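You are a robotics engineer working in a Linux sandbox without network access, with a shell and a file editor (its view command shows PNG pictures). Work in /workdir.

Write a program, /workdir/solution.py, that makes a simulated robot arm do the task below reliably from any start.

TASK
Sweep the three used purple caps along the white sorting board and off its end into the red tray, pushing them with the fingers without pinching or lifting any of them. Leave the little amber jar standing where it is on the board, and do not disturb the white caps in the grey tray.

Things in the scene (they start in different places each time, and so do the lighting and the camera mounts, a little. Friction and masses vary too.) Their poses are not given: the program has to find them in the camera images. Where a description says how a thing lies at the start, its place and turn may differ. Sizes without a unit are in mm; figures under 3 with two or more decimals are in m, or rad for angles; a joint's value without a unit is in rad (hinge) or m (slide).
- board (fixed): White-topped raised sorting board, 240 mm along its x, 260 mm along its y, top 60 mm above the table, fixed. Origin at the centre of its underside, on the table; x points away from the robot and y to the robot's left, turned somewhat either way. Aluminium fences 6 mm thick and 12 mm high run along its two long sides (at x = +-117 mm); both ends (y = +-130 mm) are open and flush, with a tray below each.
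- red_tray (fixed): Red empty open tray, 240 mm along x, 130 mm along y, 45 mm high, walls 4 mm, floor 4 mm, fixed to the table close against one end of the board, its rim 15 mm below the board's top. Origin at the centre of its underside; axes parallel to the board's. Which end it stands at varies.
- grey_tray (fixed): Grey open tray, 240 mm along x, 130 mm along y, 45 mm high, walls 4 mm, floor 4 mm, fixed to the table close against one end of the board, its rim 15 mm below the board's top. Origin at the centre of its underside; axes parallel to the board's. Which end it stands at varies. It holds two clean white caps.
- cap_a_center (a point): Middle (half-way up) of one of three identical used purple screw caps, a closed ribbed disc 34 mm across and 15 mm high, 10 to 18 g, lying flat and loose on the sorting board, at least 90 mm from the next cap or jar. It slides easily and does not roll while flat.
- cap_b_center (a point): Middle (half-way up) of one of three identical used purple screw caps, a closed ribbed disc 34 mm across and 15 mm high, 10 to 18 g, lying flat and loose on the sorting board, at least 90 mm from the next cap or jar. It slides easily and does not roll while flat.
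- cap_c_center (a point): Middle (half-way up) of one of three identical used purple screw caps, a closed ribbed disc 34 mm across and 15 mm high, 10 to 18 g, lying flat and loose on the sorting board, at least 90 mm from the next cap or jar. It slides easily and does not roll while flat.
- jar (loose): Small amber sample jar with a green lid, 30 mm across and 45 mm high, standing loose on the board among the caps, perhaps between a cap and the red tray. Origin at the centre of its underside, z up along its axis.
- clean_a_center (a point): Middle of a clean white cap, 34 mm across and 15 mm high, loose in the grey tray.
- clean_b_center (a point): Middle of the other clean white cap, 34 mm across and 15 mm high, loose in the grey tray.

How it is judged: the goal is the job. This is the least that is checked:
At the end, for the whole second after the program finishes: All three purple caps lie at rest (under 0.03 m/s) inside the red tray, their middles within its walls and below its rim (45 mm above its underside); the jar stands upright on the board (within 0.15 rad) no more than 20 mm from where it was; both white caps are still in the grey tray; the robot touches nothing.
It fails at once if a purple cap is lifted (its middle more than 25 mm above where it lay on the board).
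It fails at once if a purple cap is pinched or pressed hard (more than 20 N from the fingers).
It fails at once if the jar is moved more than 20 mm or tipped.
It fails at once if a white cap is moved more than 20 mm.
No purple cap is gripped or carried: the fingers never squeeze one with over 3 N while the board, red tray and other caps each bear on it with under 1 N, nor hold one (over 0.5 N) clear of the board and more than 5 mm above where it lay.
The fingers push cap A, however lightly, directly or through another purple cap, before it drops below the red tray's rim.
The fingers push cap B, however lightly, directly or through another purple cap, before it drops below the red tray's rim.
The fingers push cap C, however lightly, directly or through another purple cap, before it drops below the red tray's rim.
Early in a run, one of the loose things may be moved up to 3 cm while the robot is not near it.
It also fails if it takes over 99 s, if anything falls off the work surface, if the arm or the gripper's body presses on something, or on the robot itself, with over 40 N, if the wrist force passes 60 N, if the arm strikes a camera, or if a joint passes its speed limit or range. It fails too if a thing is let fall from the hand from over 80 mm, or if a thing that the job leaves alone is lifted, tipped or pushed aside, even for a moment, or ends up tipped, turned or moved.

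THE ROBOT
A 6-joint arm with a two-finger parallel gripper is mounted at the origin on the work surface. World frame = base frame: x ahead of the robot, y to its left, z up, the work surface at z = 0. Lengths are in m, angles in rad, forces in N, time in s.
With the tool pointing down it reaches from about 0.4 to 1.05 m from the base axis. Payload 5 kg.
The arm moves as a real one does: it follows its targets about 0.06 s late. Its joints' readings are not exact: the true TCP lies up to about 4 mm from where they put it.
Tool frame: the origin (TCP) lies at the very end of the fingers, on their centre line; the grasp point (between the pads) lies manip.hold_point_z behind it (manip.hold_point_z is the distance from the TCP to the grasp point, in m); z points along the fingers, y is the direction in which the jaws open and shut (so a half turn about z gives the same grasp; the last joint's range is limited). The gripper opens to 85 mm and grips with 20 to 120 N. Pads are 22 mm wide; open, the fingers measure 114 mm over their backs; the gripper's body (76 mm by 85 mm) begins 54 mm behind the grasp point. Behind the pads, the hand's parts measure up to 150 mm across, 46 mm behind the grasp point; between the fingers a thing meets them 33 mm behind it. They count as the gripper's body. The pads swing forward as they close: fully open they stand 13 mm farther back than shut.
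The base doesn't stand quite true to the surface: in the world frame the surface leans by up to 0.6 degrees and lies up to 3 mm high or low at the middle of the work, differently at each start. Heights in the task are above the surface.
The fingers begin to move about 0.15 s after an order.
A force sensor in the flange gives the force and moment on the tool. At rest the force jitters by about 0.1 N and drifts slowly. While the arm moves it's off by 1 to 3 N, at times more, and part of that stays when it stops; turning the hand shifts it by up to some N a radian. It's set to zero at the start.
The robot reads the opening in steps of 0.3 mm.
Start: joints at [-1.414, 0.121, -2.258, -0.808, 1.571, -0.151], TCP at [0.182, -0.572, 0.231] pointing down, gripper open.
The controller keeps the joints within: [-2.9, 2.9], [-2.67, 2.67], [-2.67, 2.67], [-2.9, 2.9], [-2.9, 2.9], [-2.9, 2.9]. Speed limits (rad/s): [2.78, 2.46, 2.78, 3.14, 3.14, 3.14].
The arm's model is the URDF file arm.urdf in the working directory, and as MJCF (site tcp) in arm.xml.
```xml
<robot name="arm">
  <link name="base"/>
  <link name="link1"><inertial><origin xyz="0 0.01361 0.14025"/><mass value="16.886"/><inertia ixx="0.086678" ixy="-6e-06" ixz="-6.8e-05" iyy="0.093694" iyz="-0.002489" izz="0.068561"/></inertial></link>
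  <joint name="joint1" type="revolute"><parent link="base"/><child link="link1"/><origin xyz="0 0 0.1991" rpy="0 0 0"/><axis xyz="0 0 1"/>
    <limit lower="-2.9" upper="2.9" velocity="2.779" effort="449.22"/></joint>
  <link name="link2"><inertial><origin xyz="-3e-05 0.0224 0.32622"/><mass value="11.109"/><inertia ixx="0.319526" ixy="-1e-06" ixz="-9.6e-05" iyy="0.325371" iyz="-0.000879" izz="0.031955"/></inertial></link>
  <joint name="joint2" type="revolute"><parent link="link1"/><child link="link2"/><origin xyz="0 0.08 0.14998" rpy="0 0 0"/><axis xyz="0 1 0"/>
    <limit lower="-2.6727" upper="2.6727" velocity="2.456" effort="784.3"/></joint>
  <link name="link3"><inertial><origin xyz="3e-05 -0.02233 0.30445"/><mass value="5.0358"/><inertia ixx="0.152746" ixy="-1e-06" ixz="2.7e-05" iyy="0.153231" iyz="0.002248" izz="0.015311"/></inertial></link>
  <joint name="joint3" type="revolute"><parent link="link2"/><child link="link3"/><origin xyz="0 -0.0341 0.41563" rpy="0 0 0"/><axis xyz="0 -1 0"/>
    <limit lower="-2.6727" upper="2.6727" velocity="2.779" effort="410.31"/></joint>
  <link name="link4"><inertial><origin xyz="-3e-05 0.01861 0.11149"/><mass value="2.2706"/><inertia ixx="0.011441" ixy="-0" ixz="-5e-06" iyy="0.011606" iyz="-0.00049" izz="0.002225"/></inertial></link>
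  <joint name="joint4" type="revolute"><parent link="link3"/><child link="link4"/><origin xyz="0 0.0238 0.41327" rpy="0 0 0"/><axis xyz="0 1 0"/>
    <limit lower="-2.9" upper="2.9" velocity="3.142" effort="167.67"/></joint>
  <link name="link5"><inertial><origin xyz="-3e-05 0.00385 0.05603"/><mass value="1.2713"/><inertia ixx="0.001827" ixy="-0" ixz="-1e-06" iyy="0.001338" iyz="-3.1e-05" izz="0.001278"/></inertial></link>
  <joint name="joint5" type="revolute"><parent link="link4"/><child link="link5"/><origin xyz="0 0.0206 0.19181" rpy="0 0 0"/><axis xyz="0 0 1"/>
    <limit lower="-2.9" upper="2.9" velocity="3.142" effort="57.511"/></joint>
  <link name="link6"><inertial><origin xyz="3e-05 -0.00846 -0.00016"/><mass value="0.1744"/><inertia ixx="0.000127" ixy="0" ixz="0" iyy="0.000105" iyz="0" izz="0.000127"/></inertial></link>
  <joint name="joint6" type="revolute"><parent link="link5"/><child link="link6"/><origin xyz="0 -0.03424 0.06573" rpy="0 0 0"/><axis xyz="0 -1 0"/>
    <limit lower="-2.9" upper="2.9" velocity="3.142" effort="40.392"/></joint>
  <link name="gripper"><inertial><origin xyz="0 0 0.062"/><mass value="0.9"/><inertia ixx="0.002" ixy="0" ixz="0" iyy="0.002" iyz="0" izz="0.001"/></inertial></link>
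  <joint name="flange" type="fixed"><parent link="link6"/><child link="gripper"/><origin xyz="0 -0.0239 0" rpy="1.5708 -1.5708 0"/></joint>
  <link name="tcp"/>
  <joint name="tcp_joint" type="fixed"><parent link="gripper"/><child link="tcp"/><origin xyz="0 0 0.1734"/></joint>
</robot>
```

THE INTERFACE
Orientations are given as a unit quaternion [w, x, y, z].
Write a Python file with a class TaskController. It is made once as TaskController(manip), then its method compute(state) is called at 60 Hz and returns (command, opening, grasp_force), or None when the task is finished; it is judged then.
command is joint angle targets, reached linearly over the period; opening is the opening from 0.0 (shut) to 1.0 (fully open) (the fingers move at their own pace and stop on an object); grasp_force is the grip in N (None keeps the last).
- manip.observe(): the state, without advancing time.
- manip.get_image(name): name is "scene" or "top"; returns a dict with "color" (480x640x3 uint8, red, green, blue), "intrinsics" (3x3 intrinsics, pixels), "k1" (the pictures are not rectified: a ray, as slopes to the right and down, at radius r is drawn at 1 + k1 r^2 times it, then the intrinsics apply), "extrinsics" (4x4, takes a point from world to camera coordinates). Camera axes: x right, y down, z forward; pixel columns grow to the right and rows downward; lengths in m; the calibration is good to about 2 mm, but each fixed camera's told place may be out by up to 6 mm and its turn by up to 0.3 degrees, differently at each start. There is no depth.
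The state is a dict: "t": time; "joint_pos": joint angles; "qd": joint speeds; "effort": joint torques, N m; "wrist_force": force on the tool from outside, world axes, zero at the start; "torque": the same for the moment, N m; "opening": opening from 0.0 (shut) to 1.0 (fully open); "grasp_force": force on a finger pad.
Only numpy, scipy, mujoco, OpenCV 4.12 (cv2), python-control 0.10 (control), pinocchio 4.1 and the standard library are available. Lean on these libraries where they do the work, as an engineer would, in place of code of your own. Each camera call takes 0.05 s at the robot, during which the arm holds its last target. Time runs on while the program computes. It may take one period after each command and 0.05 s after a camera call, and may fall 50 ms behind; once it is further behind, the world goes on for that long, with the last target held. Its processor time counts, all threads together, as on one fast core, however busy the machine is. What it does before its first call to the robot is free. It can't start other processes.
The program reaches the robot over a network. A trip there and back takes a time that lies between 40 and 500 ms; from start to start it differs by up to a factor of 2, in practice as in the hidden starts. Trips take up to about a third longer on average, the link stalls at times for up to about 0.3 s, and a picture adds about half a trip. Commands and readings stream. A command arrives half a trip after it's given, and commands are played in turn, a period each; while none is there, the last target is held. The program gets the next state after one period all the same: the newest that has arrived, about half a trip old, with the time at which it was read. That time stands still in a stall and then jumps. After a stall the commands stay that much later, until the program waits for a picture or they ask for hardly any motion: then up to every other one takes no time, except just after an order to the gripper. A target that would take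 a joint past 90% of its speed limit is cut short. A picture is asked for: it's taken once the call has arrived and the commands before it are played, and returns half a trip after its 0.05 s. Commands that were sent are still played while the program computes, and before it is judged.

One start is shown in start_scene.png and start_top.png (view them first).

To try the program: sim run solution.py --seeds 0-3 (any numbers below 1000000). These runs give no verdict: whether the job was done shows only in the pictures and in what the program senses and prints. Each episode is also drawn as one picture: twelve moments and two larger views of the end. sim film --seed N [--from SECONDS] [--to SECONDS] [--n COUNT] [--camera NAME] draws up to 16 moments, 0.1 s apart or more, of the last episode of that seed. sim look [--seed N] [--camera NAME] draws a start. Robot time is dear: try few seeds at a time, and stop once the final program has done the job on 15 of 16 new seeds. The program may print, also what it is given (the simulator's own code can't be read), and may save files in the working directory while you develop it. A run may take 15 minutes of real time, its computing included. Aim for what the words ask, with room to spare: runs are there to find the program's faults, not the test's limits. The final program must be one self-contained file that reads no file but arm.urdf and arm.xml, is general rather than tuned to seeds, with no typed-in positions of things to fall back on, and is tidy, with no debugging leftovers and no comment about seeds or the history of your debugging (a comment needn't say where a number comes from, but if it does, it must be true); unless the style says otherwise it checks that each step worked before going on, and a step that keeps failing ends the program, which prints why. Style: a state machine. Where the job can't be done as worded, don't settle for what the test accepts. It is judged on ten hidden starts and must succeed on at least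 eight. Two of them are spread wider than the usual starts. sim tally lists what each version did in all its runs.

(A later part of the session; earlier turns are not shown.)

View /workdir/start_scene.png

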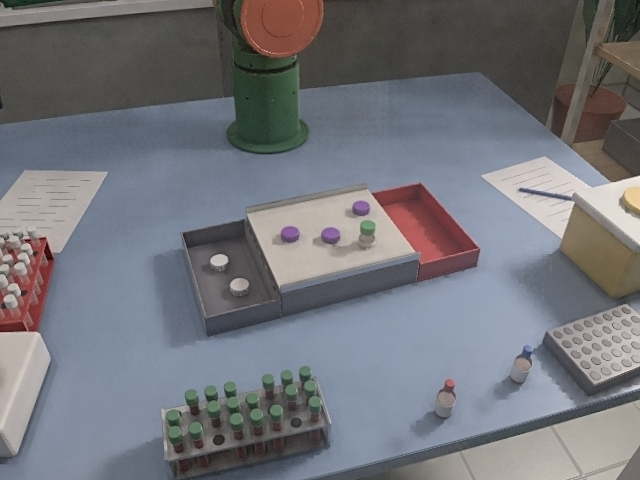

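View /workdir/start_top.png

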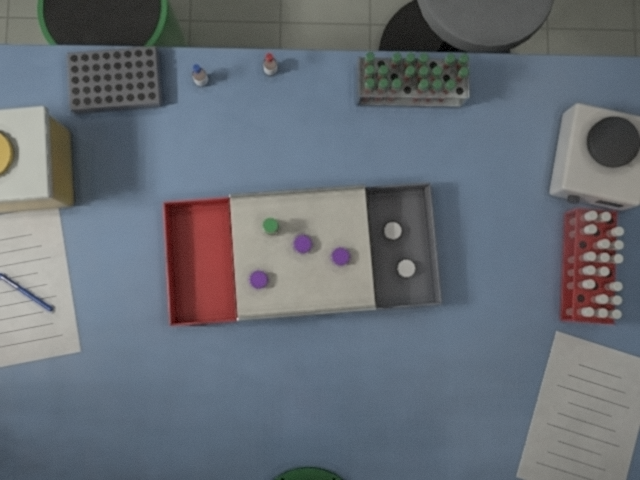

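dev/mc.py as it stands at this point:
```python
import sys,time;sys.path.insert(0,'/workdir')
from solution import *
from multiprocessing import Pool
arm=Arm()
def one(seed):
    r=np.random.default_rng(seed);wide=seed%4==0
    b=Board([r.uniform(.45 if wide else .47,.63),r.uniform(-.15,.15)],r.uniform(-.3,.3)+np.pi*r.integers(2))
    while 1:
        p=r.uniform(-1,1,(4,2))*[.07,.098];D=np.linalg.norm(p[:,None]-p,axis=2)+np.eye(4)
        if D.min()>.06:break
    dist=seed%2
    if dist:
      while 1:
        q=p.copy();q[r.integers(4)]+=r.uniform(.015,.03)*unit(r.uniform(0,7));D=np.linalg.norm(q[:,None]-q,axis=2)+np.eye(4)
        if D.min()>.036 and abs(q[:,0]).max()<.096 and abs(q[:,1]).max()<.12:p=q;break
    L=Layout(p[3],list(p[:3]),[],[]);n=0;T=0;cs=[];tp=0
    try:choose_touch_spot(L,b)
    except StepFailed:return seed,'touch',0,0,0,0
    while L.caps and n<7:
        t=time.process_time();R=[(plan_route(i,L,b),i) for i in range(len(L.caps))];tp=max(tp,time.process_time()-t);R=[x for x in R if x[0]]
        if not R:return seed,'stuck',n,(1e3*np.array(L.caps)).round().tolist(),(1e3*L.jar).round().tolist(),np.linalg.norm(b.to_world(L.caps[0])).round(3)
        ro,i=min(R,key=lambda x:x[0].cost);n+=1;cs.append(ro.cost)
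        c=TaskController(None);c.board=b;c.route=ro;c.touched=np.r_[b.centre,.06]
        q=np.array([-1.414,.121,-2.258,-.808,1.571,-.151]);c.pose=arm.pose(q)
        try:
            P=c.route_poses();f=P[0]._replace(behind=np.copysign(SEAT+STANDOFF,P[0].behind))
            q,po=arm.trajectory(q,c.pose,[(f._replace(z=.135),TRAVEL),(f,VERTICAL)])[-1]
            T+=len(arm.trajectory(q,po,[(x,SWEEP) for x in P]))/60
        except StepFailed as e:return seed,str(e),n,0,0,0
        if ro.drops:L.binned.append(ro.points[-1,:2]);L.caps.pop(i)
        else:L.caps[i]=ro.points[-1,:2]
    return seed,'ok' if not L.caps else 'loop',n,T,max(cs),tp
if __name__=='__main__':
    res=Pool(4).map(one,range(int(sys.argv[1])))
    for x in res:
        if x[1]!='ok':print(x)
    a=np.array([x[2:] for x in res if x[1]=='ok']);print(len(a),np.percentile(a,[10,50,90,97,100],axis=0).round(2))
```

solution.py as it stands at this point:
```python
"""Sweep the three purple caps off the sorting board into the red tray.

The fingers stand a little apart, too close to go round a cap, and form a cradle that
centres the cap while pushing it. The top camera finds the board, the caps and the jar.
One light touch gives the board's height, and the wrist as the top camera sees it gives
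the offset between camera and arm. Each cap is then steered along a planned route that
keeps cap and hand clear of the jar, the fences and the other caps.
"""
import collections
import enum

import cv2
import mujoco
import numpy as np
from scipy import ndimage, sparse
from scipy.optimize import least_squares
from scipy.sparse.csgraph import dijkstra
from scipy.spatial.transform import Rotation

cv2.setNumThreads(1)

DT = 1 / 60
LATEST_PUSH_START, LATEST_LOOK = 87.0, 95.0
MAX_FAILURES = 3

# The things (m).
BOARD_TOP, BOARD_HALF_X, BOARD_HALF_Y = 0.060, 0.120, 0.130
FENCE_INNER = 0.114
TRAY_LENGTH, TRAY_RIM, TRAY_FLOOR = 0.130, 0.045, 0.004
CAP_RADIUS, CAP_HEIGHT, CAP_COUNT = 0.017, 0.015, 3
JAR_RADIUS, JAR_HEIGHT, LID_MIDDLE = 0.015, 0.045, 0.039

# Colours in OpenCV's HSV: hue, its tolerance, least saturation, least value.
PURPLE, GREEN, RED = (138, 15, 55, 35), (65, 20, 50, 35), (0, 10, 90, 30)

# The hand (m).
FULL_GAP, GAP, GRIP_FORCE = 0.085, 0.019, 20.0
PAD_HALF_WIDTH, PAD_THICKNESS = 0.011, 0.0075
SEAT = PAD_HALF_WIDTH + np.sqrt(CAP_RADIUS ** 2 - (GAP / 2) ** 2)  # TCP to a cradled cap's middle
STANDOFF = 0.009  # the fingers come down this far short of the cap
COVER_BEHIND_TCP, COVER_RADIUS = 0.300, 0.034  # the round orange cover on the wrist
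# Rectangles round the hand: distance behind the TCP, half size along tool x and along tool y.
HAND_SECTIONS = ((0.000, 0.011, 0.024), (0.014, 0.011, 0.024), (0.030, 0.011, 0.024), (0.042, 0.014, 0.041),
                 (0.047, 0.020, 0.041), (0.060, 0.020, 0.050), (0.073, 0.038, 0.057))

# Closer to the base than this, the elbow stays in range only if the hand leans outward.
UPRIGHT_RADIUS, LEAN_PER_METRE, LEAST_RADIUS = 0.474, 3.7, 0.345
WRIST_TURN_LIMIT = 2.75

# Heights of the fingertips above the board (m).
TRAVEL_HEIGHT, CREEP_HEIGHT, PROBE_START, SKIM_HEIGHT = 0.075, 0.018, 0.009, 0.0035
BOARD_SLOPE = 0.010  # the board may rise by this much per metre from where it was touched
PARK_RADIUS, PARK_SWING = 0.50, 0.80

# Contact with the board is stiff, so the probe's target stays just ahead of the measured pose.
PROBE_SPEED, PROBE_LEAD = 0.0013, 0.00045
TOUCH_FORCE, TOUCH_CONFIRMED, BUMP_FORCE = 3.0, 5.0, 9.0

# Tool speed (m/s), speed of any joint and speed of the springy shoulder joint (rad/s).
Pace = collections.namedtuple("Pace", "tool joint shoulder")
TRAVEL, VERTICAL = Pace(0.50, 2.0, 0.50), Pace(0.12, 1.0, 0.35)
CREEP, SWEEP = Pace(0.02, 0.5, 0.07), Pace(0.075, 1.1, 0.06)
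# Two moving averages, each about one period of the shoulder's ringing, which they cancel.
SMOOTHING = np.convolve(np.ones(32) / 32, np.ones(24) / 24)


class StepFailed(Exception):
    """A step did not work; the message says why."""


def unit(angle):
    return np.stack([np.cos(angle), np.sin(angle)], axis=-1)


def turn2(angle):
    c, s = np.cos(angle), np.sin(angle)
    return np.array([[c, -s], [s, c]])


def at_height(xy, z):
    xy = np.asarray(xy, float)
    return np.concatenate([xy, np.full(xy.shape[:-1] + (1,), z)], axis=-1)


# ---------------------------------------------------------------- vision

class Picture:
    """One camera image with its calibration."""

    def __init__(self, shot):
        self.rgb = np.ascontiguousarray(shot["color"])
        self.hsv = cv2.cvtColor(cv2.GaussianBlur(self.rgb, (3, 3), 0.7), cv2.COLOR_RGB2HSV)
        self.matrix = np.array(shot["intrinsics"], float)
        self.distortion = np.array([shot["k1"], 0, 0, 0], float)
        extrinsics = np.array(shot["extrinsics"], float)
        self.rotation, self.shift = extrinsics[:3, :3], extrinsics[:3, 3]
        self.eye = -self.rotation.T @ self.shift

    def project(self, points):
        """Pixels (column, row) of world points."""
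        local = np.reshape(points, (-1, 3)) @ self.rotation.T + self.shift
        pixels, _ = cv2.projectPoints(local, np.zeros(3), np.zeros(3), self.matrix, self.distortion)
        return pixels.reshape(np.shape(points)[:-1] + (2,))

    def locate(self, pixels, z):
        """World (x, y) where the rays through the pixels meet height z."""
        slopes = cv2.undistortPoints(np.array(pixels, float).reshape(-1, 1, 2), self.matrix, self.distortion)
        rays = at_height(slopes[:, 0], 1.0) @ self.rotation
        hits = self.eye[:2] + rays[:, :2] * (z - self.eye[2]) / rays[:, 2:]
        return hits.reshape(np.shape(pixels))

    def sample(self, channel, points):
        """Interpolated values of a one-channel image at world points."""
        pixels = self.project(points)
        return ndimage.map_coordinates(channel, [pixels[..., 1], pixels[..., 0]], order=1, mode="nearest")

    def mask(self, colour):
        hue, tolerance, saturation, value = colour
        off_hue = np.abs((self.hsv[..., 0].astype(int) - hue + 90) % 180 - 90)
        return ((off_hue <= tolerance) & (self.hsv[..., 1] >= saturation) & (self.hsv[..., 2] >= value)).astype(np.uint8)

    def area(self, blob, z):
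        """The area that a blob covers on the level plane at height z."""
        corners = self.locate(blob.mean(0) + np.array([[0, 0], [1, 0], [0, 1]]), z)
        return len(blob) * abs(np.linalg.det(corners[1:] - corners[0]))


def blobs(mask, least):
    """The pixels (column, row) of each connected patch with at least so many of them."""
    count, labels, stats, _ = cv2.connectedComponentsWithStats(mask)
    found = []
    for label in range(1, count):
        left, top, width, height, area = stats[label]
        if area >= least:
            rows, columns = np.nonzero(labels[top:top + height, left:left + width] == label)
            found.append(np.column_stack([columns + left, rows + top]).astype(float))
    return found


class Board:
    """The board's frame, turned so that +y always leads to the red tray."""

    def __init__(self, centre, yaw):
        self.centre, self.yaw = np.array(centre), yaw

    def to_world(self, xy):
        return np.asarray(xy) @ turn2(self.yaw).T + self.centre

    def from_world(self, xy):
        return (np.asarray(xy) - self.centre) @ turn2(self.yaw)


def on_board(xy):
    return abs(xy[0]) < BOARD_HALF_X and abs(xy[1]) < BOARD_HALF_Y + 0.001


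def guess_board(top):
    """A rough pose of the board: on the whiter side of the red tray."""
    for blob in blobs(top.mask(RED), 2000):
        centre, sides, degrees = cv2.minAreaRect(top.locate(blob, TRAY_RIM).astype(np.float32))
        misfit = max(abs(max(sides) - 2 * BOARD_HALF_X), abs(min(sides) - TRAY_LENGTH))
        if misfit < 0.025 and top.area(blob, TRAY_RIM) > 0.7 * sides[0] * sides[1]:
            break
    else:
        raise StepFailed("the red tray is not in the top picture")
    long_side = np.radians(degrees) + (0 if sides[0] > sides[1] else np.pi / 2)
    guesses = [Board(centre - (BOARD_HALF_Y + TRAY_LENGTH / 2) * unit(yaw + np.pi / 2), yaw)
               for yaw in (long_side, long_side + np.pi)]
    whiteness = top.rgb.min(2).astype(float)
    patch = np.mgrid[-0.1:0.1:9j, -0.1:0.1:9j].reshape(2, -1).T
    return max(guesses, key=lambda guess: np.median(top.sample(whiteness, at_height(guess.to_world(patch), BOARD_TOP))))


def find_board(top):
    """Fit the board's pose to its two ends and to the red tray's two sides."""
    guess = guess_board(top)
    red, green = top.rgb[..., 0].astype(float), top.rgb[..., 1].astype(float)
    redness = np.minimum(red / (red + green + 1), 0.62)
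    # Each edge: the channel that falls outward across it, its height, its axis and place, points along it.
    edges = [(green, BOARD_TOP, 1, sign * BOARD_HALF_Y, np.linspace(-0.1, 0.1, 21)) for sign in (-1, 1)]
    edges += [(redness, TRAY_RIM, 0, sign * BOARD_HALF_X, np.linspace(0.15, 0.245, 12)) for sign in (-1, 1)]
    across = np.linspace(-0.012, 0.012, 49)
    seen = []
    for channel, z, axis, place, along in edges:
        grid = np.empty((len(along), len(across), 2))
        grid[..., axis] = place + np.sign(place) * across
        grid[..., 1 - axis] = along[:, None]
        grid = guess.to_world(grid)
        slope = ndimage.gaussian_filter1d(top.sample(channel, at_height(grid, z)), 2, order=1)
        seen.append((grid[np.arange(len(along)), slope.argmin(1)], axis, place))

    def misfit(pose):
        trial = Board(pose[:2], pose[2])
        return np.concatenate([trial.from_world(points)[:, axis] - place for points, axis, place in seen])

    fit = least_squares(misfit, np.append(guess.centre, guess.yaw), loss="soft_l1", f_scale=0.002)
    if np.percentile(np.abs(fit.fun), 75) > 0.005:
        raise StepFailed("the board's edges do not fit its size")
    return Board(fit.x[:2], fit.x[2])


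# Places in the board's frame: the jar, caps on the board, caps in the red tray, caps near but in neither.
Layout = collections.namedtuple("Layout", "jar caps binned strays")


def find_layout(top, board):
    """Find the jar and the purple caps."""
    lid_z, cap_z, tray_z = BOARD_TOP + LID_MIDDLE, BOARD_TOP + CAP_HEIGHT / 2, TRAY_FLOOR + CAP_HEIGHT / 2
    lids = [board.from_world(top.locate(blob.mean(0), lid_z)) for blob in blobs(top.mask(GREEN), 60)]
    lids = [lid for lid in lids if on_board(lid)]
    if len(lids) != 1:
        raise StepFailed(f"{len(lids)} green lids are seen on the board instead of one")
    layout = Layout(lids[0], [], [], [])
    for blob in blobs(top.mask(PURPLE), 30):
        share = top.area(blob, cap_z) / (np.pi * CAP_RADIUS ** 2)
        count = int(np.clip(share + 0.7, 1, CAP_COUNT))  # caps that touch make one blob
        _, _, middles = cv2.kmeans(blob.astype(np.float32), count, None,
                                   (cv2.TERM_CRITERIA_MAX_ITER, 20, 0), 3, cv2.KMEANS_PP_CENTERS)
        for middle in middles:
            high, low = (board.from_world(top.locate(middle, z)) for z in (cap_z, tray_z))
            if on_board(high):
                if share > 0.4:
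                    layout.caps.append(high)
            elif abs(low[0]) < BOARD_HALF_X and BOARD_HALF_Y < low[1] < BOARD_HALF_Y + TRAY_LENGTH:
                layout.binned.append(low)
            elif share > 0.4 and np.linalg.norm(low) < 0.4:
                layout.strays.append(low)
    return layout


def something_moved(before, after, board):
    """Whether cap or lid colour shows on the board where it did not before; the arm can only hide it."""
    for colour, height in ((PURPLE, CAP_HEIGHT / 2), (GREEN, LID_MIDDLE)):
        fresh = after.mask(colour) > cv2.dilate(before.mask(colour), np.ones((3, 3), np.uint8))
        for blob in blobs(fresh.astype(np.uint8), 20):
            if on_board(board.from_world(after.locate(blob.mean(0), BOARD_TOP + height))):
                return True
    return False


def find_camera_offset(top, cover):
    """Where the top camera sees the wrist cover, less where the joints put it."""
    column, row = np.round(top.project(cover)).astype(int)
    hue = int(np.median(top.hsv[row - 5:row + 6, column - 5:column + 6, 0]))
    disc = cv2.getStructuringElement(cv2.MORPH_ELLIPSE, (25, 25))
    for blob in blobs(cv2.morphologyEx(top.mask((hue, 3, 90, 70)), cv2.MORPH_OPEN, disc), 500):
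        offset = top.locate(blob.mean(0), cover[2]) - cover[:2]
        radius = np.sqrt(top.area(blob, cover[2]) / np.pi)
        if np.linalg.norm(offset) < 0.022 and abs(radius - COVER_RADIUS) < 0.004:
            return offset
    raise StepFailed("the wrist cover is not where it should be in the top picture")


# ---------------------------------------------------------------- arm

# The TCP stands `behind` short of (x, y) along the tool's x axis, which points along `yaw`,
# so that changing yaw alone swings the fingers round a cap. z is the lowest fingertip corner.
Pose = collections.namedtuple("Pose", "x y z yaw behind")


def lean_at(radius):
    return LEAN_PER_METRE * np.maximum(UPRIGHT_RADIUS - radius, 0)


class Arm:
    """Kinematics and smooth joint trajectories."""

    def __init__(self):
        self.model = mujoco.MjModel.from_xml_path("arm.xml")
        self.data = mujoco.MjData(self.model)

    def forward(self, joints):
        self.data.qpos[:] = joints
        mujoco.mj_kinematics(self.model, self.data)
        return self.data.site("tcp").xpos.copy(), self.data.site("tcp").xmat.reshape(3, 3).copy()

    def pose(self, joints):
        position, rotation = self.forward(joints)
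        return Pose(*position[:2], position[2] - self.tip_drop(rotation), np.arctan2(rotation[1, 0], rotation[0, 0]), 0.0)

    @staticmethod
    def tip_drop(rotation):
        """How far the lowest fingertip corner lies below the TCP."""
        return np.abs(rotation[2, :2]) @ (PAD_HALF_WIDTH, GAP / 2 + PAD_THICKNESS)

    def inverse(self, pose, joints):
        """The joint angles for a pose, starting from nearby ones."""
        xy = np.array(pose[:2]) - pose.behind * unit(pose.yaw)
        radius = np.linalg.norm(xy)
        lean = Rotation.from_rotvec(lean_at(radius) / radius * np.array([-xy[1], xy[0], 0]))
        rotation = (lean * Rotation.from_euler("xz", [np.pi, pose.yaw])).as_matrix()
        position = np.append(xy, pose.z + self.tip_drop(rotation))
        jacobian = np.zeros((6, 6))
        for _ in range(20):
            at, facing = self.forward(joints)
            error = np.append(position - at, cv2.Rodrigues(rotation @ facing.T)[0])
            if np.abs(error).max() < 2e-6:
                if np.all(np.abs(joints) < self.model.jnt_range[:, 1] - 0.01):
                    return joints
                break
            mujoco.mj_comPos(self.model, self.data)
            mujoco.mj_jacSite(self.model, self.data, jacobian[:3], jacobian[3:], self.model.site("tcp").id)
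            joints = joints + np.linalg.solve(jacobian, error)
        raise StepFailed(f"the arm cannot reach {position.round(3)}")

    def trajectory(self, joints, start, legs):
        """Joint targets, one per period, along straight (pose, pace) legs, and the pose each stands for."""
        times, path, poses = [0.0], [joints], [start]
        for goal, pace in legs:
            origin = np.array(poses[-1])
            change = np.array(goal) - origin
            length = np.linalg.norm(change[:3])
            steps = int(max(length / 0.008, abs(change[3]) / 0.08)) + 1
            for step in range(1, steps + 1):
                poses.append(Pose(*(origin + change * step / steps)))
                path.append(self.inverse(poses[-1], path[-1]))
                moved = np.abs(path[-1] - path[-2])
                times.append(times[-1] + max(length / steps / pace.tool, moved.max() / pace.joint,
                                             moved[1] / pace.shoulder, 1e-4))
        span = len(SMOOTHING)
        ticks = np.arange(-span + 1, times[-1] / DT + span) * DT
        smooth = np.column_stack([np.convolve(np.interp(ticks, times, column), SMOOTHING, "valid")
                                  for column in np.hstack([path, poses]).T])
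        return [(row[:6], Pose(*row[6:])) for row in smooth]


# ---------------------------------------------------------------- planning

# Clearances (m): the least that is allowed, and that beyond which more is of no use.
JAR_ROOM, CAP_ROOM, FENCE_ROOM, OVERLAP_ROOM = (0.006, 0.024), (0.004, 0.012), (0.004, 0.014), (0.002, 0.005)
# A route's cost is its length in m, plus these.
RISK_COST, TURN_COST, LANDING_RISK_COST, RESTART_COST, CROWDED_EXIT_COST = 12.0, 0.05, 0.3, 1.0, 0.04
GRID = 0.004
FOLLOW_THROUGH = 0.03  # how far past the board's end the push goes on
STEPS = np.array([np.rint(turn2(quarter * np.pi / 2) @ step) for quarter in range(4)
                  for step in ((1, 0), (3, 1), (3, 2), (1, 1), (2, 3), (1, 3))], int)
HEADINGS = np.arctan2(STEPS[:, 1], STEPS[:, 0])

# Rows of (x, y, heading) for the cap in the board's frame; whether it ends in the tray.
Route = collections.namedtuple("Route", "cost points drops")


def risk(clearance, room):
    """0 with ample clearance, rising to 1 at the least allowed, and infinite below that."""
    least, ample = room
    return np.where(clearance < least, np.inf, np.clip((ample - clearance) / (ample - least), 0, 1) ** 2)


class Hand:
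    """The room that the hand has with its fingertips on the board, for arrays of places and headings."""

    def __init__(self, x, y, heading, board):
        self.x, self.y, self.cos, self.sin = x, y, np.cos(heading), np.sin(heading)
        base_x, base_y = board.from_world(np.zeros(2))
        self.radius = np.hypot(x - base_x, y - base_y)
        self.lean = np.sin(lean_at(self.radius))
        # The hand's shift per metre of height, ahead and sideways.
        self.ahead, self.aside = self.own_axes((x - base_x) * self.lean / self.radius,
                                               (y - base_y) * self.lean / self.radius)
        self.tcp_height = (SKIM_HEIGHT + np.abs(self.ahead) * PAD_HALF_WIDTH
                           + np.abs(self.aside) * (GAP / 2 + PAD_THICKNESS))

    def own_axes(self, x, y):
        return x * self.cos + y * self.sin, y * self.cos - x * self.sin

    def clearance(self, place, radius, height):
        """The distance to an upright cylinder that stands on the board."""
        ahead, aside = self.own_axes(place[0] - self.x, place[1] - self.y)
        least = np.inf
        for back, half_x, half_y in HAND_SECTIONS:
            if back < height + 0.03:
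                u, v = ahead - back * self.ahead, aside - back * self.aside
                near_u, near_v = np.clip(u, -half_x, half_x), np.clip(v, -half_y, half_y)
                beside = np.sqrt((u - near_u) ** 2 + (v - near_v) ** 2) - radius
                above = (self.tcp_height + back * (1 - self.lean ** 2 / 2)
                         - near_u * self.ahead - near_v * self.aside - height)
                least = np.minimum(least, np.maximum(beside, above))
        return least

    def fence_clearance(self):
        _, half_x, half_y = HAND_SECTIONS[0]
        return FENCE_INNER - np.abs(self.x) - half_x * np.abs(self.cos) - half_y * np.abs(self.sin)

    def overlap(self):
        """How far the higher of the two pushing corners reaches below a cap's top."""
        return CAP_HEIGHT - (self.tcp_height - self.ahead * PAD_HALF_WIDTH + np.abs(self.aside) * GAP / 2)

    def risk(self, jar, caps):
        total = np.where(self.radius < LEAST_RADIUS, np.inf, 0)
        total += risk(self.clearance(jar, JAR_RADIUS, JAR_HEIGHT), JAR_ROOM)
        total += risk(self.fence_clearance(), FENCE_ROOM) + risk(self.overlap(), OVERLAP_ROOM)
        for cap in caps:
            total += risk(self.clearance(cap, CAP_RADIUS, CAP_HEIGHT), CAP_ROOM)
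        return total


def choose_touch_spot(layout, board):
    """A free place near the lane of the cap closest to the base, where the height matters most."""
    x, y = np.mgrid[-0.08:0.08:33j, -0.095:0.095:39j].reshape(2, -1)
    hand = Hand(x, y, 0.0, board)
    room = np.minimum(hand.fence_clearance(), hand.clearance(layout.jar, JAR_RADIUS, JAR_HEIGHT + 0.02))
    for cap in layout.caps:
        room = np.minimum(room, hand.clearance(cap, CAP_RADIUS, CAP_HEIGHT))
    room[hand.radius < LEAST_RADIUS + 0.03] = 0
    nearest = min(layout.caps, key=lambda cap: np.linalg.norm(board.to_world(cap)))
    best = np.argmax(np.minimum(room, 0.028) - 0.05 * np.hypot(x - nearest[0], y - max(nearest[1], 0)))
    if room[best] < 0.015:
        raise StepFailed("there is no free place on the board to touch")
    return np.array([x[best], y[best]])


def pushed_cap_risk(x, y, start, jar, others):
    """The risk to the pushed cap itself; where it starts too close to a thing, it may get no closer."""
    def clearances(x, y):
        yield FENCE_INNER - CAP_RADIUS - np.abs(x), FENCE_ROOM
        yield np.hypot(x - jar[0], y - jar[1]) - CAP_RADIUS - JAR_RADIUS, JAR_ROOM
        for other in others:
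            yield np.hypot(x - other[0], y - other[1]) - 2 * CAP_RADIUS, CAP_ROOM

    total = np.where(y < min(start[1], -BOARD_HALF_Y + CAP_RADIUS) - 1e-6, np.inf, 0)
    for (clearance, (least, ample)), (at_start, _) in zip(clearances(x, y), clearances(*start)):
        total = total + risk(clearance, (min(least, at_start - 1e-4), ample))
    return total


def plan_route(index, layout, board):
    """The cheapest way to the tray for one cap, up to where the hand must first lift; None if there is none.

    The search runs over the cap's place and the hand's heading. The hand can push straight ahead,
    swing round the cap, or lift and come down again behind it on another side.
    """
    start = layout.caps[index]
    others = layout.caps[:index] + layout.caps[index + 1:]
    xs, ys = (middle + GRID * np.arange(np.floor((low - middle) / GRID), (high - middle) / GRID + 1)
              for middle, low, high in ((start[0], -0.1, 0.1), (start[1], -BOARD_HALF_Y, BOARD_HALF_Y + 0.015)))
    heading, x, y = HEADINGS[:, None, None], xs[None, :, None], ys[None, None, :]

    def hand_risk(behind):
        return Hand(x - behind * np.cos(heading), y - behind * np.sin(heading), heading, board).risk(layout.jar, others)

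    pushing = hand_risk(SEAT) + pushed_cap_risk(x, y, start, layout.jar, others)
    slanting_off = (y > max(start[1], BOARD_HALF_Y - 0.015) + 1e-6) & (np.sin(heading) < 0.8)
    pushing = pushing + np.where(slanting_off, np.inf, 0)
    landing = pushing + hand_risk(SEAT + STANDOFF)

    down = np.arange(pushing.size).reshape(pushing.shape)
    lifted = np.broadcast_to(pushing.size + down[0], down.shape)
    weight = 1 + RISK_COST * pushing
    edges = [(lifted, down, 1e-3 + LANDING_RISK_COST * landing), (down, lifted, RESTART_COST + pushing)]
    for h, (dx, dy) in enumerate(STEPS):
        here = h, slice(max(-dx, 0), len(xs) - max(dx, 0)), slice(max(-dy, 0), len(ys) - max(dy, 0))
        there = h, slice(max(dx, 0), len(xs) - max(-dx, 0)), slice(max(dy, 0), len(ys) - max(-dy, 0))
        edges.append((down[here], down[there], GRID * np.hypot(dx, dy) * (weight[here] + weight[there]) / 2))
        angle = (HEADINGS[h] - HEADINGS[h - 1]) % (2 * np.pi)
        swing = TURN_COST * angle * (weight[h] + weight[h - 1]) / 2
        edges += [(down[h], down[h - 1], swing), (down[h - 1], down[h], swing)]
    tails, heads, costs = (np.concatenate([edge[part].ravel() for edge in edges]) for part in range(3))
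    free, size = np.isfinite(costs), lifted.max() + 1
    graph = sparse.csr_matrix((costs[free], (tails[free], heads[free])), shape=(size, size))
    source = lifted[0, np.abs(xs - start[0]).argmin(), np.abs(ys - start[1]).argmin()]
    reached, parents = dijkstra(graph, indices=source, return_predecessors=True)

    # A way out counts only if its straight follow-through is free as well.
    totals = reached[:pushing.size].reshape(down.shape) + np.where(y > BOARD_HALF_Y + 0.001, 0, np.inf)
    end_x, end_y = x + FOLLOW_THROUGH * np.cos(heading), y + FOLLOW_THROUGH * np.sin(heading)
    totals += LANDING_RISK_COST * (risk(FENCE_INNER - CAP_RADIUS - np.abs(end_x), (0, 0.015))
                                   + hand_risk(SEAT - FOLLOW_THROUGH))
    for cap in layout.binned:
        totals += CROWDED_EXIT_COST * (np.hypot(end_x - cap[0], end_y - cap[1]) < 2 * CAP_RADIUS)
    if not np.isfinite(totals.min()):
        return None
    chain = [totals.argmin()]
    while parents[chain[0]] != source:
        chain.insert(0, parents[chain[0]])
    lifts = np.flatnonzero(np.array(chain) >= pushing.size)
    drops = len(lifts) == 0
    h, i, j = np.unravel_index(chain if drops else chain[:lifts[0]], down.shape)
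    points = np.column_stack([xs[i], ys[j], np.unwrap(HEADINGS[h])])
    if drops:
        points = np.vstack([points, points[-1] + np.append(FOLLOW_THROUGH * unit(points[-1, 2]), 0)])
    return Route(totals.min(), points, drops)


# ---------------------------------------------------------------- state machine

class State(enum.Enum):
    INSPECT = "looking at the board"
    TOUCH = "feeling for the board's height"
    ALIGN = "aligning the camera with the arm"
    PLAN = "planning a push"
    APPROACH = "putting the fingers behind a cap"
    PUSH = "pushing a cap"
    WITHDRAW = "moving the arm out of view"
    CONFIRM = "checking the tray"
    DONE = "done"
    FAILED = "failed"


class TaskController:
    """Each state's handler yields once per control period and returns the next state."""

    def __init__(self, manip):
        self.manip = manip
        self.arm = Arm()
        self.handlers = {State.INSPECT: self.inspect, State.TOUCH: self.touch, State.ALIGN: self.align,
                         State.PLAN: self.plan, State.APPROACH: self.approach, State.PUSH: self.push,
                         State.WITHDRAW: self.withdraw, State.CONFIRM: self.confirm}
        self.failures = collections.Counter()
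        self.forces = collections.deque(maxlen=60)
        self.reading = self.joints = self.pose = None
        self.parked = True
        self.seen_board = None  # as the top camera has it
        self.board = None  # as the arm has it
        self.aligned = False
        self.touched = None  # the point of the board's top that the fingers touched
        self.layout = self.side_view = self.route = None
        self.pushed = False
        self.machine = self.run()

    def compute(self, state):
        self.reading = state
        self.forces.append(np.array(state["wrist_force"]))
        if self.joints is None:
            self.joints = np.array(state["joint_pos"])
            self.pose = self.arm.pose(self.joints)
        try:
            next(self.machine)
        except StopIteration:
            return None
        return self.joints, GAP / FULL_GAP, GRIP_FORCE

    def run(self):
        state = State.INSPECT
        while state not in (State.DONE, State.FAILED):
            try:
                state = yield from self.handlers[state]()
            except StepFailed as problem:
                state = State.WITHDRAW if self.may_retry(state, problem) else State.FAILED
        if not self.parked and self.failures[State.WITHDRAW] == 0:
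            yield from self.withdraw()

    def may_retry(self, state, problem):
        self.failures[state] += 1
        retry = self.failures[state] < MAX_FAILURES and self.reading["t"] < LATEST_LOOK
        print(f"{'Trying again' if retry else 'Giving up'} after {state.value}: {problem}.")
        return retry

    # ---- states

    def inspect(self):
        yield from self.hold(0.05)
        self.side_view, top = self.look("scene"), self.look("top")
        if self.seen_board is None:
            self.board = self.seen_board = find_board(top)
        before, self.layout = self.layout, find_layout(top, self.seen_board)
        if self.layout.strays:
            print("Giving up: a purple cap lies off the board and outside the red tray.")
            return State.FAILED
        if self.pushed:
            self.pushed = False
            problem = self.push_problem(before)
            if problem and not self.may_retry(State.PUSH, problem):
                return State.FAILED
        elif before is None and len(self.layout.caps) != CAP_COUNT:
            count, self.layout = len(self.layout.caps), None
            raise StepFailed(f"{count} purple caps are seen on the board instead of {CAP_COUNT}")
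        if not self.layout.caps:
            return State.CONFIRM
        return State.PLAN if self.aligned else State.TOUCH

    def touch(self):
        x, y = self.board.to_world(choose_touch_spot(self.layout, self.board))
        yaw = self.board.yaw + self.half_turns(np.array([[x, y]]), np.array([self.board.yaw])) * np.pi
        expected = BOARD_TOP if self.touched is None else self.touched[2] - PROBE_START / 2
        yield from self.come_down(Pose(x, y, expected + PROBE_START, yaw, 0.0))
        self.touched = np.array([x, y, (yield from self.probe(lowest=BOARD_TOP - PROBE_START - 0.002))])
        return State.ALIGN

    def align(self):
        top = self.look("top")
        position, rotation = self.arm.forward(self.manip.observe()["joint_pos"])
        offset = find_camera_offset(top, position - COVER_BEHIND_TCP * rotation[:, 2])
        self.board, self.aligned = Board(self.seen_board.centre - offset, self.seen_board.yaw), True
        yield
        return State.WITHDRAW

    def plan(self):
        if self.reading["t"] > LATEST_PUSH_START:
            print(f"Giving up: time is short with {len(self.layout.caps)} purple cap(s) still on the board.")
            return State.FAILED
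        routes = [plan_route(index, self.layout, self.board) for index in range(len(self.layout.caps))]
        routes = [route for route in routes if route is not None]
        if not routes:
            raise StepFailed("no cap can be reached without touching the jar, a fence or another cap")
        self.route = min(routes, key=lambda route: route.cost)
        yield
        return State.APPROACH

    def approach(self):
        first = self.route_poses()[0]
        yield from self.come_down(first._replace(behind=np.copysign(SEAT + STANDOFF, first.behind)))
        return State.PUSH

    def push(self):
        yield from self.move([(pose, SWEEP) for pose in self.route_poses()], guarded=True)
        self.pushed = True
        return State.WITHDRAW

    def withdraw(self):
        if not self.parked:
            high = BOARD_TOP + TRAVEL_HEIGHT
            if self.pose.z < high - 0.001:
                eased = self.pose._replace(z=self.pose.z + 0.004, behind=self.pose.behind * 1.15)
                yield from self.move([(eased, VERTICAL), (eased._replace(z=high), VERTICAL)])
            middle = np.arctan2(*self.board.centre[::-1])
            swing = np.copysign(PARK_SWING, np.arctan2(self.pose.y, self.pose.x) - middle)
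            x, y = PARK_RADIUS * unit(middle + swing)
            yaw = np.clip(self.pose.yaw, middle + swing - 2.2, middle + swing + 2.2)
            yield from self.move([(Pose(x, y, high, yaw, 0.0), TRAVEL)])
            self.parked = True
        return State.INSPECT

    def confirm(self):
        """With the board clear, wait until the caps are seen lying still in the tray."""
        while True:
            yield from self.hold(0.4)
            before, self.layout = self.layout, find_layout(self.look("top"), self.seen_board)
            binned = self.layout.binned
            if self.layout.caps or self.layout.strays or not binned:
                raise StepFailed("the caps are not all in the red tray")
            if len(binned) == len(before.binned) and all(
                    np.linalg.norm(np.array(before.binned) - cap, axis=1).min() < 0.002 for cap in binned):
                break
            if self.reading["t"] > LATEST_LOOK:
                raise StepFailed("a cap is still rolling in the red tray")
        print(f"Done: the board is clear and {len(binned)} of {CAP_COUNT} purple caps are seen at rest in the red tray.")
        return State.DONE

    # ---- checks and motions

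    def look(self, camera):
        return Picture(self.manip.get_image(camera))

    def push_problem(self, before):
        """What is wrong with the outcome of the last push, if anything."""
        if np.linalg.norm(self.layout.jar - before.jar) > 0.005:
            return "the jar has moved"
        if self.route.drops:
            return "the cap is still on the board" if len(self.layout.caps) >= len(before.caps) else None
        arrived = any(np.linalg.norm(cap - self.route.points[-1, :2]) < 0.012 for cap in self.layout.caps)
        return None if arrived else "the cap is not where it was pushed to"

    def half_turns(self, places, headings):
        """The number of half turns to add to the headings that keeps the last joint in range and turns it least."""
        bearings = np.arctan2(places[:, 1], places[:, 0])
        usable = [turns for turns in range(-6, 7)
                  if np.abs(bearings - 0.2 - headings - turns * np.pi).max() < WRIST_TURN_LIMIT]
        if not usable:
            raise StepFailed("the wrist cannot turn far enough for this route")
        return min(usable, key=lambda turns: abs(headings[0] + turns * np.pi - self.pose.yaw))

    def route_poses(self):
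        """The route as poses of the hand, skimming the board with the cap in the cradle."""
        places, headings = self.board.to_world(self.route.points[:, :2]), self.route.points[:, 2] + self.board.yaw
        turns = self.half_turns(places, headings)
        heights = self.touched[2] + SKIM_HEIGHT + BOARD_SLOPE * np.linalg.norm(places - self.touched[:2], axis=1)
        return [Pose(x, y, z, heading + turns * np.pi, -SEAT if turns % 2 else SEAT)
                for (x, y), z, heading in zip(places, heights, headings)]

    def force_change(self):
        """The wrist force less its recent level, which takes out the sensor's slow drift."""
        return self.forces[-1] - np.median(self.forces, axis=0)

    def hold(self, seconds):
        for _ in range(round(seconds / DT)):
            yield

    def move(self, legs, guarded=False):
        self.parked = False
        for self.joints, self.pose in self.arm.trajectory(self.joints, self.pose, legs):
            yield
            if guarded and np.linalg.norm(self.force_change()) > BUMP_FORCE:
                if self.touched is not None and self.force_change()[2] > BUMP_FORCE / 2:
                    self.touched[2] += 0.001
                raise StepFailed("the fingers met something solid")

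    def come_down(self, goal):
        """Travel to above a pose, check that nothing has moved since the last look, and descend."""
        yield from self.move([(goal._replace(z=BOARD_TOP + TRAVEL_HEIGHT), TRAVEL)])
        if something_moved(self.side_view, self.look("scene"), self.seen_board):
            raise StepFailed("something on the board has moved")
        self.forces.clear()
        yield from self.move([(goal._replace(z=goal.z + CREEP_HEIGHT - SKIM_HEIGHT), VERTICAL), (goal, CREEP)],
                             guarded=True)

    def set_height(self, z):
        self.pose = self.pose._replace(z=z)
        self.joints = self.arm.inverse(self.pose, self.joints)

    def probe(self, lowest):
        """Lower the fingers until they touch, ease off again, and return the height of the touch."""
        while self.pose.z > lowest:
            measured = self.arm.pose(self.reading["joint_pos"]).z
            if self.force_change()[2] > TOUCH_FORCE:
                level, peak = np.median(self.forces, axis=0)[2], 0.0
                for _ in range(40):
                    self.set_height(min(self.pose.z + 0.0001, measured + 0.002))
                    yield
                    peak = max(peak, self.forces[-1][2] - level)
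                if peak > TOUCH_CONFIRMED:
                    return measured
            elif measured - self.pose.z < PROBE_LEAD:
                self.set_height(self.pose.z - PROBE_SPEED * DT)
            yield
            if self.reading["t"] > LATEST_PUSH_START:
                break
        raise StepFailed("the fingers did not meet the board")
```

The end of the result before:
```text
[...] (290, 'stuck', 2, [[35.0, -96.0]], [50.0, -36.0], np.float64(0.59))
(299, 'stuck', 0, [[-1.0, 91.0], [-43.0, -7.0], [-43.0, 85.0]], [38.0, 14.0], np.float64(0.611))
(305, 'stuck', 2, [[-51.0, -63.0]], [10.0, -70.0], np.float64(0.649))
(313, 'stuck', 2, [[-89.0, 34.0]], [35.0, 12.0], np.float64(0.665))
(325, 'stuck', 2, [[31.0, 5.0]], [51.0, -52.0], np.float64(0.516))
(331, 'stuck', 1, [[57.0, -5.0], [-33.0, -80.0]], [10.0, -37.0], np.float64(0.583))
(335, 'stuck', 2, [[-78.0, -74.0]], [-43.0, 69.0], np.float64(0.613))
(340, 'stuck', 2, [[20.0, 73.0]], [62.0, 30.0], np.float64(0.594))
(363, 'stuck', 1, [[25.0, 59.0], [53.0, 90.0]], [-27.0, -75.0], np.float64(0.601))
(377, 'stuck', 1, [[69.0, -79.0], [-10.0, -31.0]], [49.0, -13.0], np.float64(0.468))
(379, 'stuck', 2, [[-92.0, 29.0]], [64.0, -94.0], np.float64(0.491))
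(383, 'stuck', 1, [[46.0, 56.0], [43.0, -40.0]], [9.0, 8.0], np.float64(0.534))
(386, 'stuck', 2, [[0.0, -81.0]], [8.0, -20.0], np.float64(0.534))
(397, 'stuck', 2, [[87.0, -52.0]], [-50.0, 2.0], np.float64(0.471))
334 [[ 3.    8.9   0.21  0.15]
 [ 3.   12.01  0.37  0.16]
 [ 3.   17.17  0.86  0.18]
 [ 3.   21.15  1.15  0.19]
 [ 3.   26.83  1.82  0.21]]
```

```bash
cd /workdir; python - <<'E'
s=open('solution.py').read()
def rep(a,b,n=1):
    global s
    assert s.count(a)==n,(a,s.count(a)); s=s.replace(a,b)
def between(a,b,new):
    global s
    i=s.index(a);j=s.index(b,i);s=s[:i]+new+s[j:]
rep('''keeps cap and hand clear of the jar, the fences and the other caps.
''','''keeps cap and hand clear of the jar, the fences and the other caps. Where the cradle has
no room, the shut fingers, turned edge-on, first nudge the cap into the open.
''')
between("FULL_GAP, GAP, GRIP_FORCE","# Closer to the base",'''FULL_GAP, GRIP_FORCE = 0.085, 20.0
PAD_HALF_WIDTH, PAD_THICKNESS, FINGER_THICKNESS = 0.011, 0.0075, 0.015
STANDOFF = 0.009  # the fingers come down this far short of the cap
COVER_BEHIND_TCP, COVER_RADIUS = 0.300, 0.034  # the round orange cover on the wrist
# A finger's outline: distance behind the TCP, half width, and reach outward from the pad's face.
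FINGER_SECTIONS = ((0.000, 0.011, 0.014), (0.011, 0.011, 0.017), (0.028, 0.012, 0.023), (0.040, 0.014, 0.028),
                   (0.047, 0.020, 0.031), (0.060, 0.020, 0.041), (0.073, 0.038, 0.048))

# A way of pushing: the gap between the pads, whether the jaws' axis lies along the push, the
# distance from the TCP to the cap's middle, the cost of a metre, and the longest unchecked push.
Stance = collections.namedtuple("Stance", "gap edge_on seat cost longest")
CRADLE = Stance(0.019, False, PAD_HALF_WIDTH + np.sqrt(CAP_RADIUS ** 2 - (0.019 / 2) ** 2), 1.0, np.inf)
BLADE = Stance(0.002, True, 0.001 + FINGER_THICKNESS + CAP_RADIUS, 5.0, 0.075)

''')
between("# The TCP stands `behind`","def lean_at",'''# The TCP stands off (x, y) by `off_x` and `off_y` along the tool's axes, so that changing
# yaw alone swings the fingers round a cap at (x, y). z is the lowest fingertip corner.
Pose = collections.namedtuple("Pose", "x y z yaw off_x off_y gap")


''')
between("    def pose(self, joints):","    def inverse(",'''    def pose(self, joints, gap):
        (x, y, z), rotation = self.forward(joints)
        return Pose(x, y, z - self.tip_drop(rotation, gap), np.arctan2(rotation[1, 0], rotation[0, 0]), 0, 0, gap)

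    @staticmethod
    def tip_drop(rotation, gap):
        """How far the lowest fingertip corner lies below the TCP."""
        return np.abs(rotation[2, :2]) @ (PAD_HALF_WIDTH, gap / 2 + PAD_THICKNESS)

''')
rep("xy = np.array(pose[:2]) - pose.behind * unit(pose.yaw)","xy = pose[:2] + turn2(pose.yaw) @ (pose.off_x, pose.off_y)")
rep("# The TCP stands off (x, y) by `off_x` and `off_y` along the tool's axes, so that changing\n# yaw alone","# The TCP stands off (x, y) by (off_x, off_y) turned through yaw, so that changing\n# yaw alone")
rep("self.tip_drop(rotation))","self.tip_drop(rotation, pose.gap))")
rep('''# Rows of (x, y, heading) for the cap in the board's frame; whether it ends in the tray.
Route = collections.namedtuple("Route", "cost points drops")''','''# The points are rows of (x, y, heading) for the cap in the board's frame; `drops` if it ends in the tray.
Route = collections.namedtuple("Route", "cost stance points drops")''')
between("    def __init__(self, x, y, heading, board):","    def own_axes",'''    def __init__(self, stance, x, y, heading, board):
        self.stance, self.x, self.y, self.cos, self.sin = stance, x, y, np.cos(heading), np.sin(heading)
        base_x, base_y = board.from_world(np.zeros(2))
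        self.radius = np.hypot(x - base_x, y - base_y)
        self.lean = np.sin(lean_at(self.radius))
        # The hand's shift per metre of height, ahead and sideways.
        self.ahead, self.aside = self.own_axes((x - base_x) * self.lean / self.radius,
                                               (y - base_y) * self.lean / self.radius)
        long, wide = self.half_sizes(PAD_HALF_WIDTH, PAD_THICKNESS)
        self.tcp_height = SKIM_HEIGHT + np.abs(self.ahead) * long + np.abs(self.aside) * wide

    def half_sizes(self, half_width, reach):
        """Half the length along the push, and half the width across it, of a section of both fingers."""
        sizes = half_width, self.stance.gap / 2 + reach
        return sizes[::-1] if self.stance.edge_on else sizes

''')
rep('''        for back, half_x, half_y in HAND_SECTIONS:
            if back < height + 0.03:
''','''        for back, half_width, reach in FINGER_SECTIONS:
            if back < height + 0.03:
                long, wide = self.half_sizes(half_width, reach)
''')
rep("np.clip(u, -half_x, half_x), np.clip(v, -half_y, half_y)","np.clip(u, -long, long), np.clip(v, -wide, wide)")
between("    def fence_clearance","    def risk(self",'''    def fence_clearance(self):
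        long, wide = self.half_sizes(*FINGER_SECTIONS[1][1:])
        return FENCE_INNER - np.abs(self.x) - long * np.abs(self.cos) - wide * np.abs(self.sin)

    def overlap(self):
        """How far the highest pushing point of the fingertips reaches below a cap's top."""
        if self.stance.edge_on:
            return CAP_HEIGHT - (self.tcp_height - self.ahead * FINGER_THICKNESS + 0.003)
        return CAP_HEIGHT - (self.tcp_height - self.ahead * PAD_HALF_WIDTH + np.abs(self.aside) * self.stance.gap / 2)

''')
rep("Hand(x, y, 0.0, board)","Hand(CRADLE, x, y, 0.0, board)")
between("def plan_route","# ---------------------------------------------------------------- state",'''def plan_route(index, layout, board):
    """The cheapest way to the tray for one cap, up to where the hand must first lift; None if there is none.

    The search runs over the stance, the heading and the cap's place. The hand can push straight
    ahead, swing the cradle round the cap, or lift and come down behind the cap afresh.
    """
    start = layout.caps[index]
    others = layout.caps[:index] + layout.caps[index + 1:]
    xs, ys = (middle + GRID * np.arange(np.floor((low - middle) / GRID), (high - middle) / GRID + 1)
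              for middle, low, high in ((start[0], -0.1, 0.1), (start[1], -BOARD_HALF_Y, BOARD_HALF_Y + 0.015)))
    heading, x, y = HEADINGS[:, None, None], xs[None, :, None], ys[None, None, :]
    stances = CRADLE, BLADE

    def hand_risk(farther):
        hands = (Hand(stance, x - (stance.seat + farther) * np.cos(heading),
                      y - (stance.seat + farther) * np.sin(heading), heading, board) for stance in stances)
        return np.array([hand.risk(layout.jar, others) for hand in hands])

    slanting_off = (y > max(start[1], BOARD_HALF_Y - 0.015) + 1e-6) & (np.sin(heading) < 0.8)
    pushing = hand_risk(0) + pushed_cap_risk(x, y, start, layout.jar, others) + np.where(slanting_off, np.inf, 0)
    landing = pushing + hand_risk(STANDOFF)

    down = np.arange(pushing.size).reshape(pushing.shape)
    lifted = np.broadcast_to(pushing.size + down[0, 0], down.shape)
    weight = np.reshape([stance.cost for stance in stances], (-1, 1, 1, 1)) + RISK_COST * pushing
    edges = [(lifted, down, 1e-3 + LANDING_RISK_COST * landing), (down, lifted, RESTART_COST + 0 * down)]
    for h, (dx, dy) in enumerate(STEPS):
        here = np.s_[:, h, max(-dx, 0):len(xs) - max(dx, 0), max(-dy, 0):len(ys) - max(dy, 0)]
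        there = np.s_[:, h, max(dx, 0):len(xs) - max(-dx, 0), max(dy, 0):len(ys) - max(-dy, 0)]
        edges.append((down[here], down[there], GRID * np.hypot(dx, dy) * (weight[here] + weight[there]) / 2))
        angle = (HEADINGS[h] - HEADINGS[h - 1]) % (2 * np.pi)
        swing = TURN_COST * angle * (weight[0, h] + weight[0, h - 1]) / 2
        edges += [(down[0, h], down[0, h - 1], swing), (down[0, h - 1], down[0, h], swing)]
    tails, heads, costs = (np.concatenate([edge[part].ravel() for edge in edges]) for part in range(3))
    free, size = np.isfinite(costs), lifted.max() + 1
    graph = sparse.csr_matrix((costs[free], (tails[free], heads[free])), shape=(size, size))
    source = lifted[0, 0, np.abs(xs - start[0]).argmin(), np.abs(ys - start[1]).argmin()]
    reached, parents = dijkstra(graph, indices=source, return_predecessors=True)

    # A way out counts only if its straight follow-through is free as well.
    totals = reached[:pushing.size].reshape(down.shape) + np.where(y > BOARD_HALF_Y + 0.001, 0, np.inf)
    end_x, end_y = x + FOLLOW_THROUGH * np.cos(heading), y + FOLLOW_THROUGH * np.sin(heading)
    totals += LANDING_RISK_COST * (risk(FENCE_INNER - CAP_RADIUS - np.abs(end_x), (-0.001, 0.015))
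                                   + hand_risk(-FOLLOW_THROUGH))
    for cap in layout.binned:
        totals += CROWDED_EXIT_COST * (np.hypot(end_x - cap[0], end_y - cap[1]) < 2 * CAP_RADIUS)
    if not np.isfinite(totals.min()):
        return None
    chain = [totals.argmin()]
    while parents[chain[0]] != source:
        chain.insert(0, parents[chain[0]])
    first_lift = next((n for n, node in enumerate(chain) if node >= pushing.size), len(chain))
    k, h, i, j = np.unravel_index(chain[:first_lift], down.shape)
    stance, points = stances[k[0]], np.column_stack([xs[i], ys[j], np.unwrap(HEADINGS[h])])
    points = points[np.linalg.norm(points[:, :2] - start, axis=1) <= stance.longest]
    while not wrist_turns(stance, points, board):
        points = points[:-1]
    drops = points[-1, 1] > BOARD_HALF_Y - 0.005
    if drops:
        points = np.vstack([points, points[-1] + np.append(FOLLOW_THROUGH * unit(points[-1, 2]), 0)])
    return Route(totals.min(), stance, points, drops)


def wrist_turns(stance, points, board):
    """The angles from the heading to the hand's yaw that keep the last joint in range at all the points."""
    x, y = board.to_world(points[:, :2]).T
    last_joint = np.arctan2(y, x) - ARM_SKEW - (points[:, 2] + board.yaw)
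    turns = np.pi * (np.arange(-6, 7) + stance.edge_on / 2)
    return [turn for turn in turns if np.abs(last_joint - turn).max() < WRIST_TURN_LIMIT]


''')
rep("(down, lifted, RESTART_COST + 0 * down)","(down, lifted, np.full(down.shape, RESTART_COST))")
rep("WRIST_TURN_LIMIT = 2.75","WRIST_TURN_LIMIT = 2.7\nARM_SKEW = 0.19  # the first joint trails the hand's bearing by about this, as the links are offset")
rep("self.pose = self.arm.pose(self.joints)","self.pose = self.arm.pose(self.joints, CRADLE.gap)")
rep("GAP / FULL_GAP","self.pose.gap / FULL_GAP")
between("        x, y = self.board.to_world(choose_touch","        self.touched = np.array",'''        spot = choose_touch_spot(self.layout, self.board)
        x, y = self.board.to_world(spot)
        yaw = self.board.yaw + self.nearest_turn(CRADLE, np.array([[*spot, 0.0]]))
        yield from self.come_down(Pose(x, y, BOARD_TOP + PROBE_START, yaw, 0, 0, CRADLE.gap))
''')
between("        first = self.route_poses()[0]","        return State.PUSH",'''        yield from self.come_down(self.route_poses(STANDOFF)[0])
''')
rep("self.route_poses()]","self.route_poses(0)]")
rep("behind=self.pose.behind * 1.15)","off_x=1.15 * self.pose.off_x,\n                                           off_y=1.15 * self.pose.off_y)")
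rep("Pose(x, y, high, yaw, 0.0)","Pose(x, y, high, yaw, 0, 0, CRADLE.gap)")
between("    def half_turns","    def force_change",'''    def nearest_turn(self, stance, points):
        """Of the usable angles from heading to yaw, the one that turns the hand least from where it is."""
        turns = wrist_turns(stance, points, self.board)
        if not turns:
            raise StepFailed("the wrist cannot turn far enough")
        return min(turns, key=lambda turn: abs(points[0, 2] + self.board.yaw + turn - self.pose.yaw))

    def route_poses(self, standoff):
        """The route as poses of the hand, skimming the board behind the cap."""
        _, stance, points, _ = self.route
        places, turn = self.board.to_world(points[:, :2]), self.nearest_turn(stance, points)
        heights = self.touched[2] + SKIM_HEIGHT + BOARD_SLOPE * np.linalg.norm(places - self.touched[:2], axis=1)
        offset = -(stance.seat + standoff) * unit(-turn)
        return [Pose(x, y, z, heading + self.board.yaw + turn, *offset, stance.gap)
                for (x, y), z, heading in zip(places, heights, points[:, 2])]

''')
rep('self.arm.pose(self.reading["joint_pos"]).z','self.arm.pose(self.reading["joint_pos"], self.pose.gap).z')
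open('solution.py','w').write(s)
m=open('dev/mc.py').read()
m=m.replace("arm.pose(q)","arm.pose(q,.019)").replace("P=c.route_poses();f=P[0]._replace(behind=np.copysign(SEAT+STANDOFF,P[0].behind))","P=c.route_poses(0);f=c.route_poses(STANDOFF)[0]")
m=m.replace("*[.07,.098];","*[.07,.098];p[3]=r.choice([-1,1],2)*r.uniform(.04,.07,2) if not wide else p[3];")
m=m.replace("a=np.array(","print([[sum(x[2]==n and x[0]%2==d for x in res) for n in range(3,8)] for d in(0,1)]);a=np.array(")
open('dev/mc.py','w').write(m)
E
OMP_NUM_THREADS=1 OPENBLAS_NUM_THREADS=1 python dev/mc.py 400
```

```text
(43, 'stuck', 2, [[-69.0, -37.0]], [-60.0, 27.0], np.float64(0.52))
(81, 'stuck', 2, [[20.0, -6.0]], [32.0, 32.0], np.float64(0.567))
(105, 'stuck', 2, [[86.0, -35.0]], [58.0, 46.0], np.float64(0.536))
(133, 'stuck', 2, [[25.0, -51.0]], [60.0, -65.0], np.float64(0.608))
(171, 'stuck', 2, [[-90.0, -31.0]], [-56.0, 65.0], np.float64(0.399))
(256, 'stuck', 2, [[-67.0, -65.0]], [-59.0, -3.0], np.float64(0.538))
[[176, 21, 2, 0, 0], [166, 24, 4, 1, 0]]
394 [[ 3.    8.79  0.22  0.26]
 [ 3.   11.83  0.36  0.28]
 [ 4.   15.75  0.98  0.32]
 [ 4.   19.62  1.94  0.33]
 [ 6.   26.08  6.86  0.34]]
```

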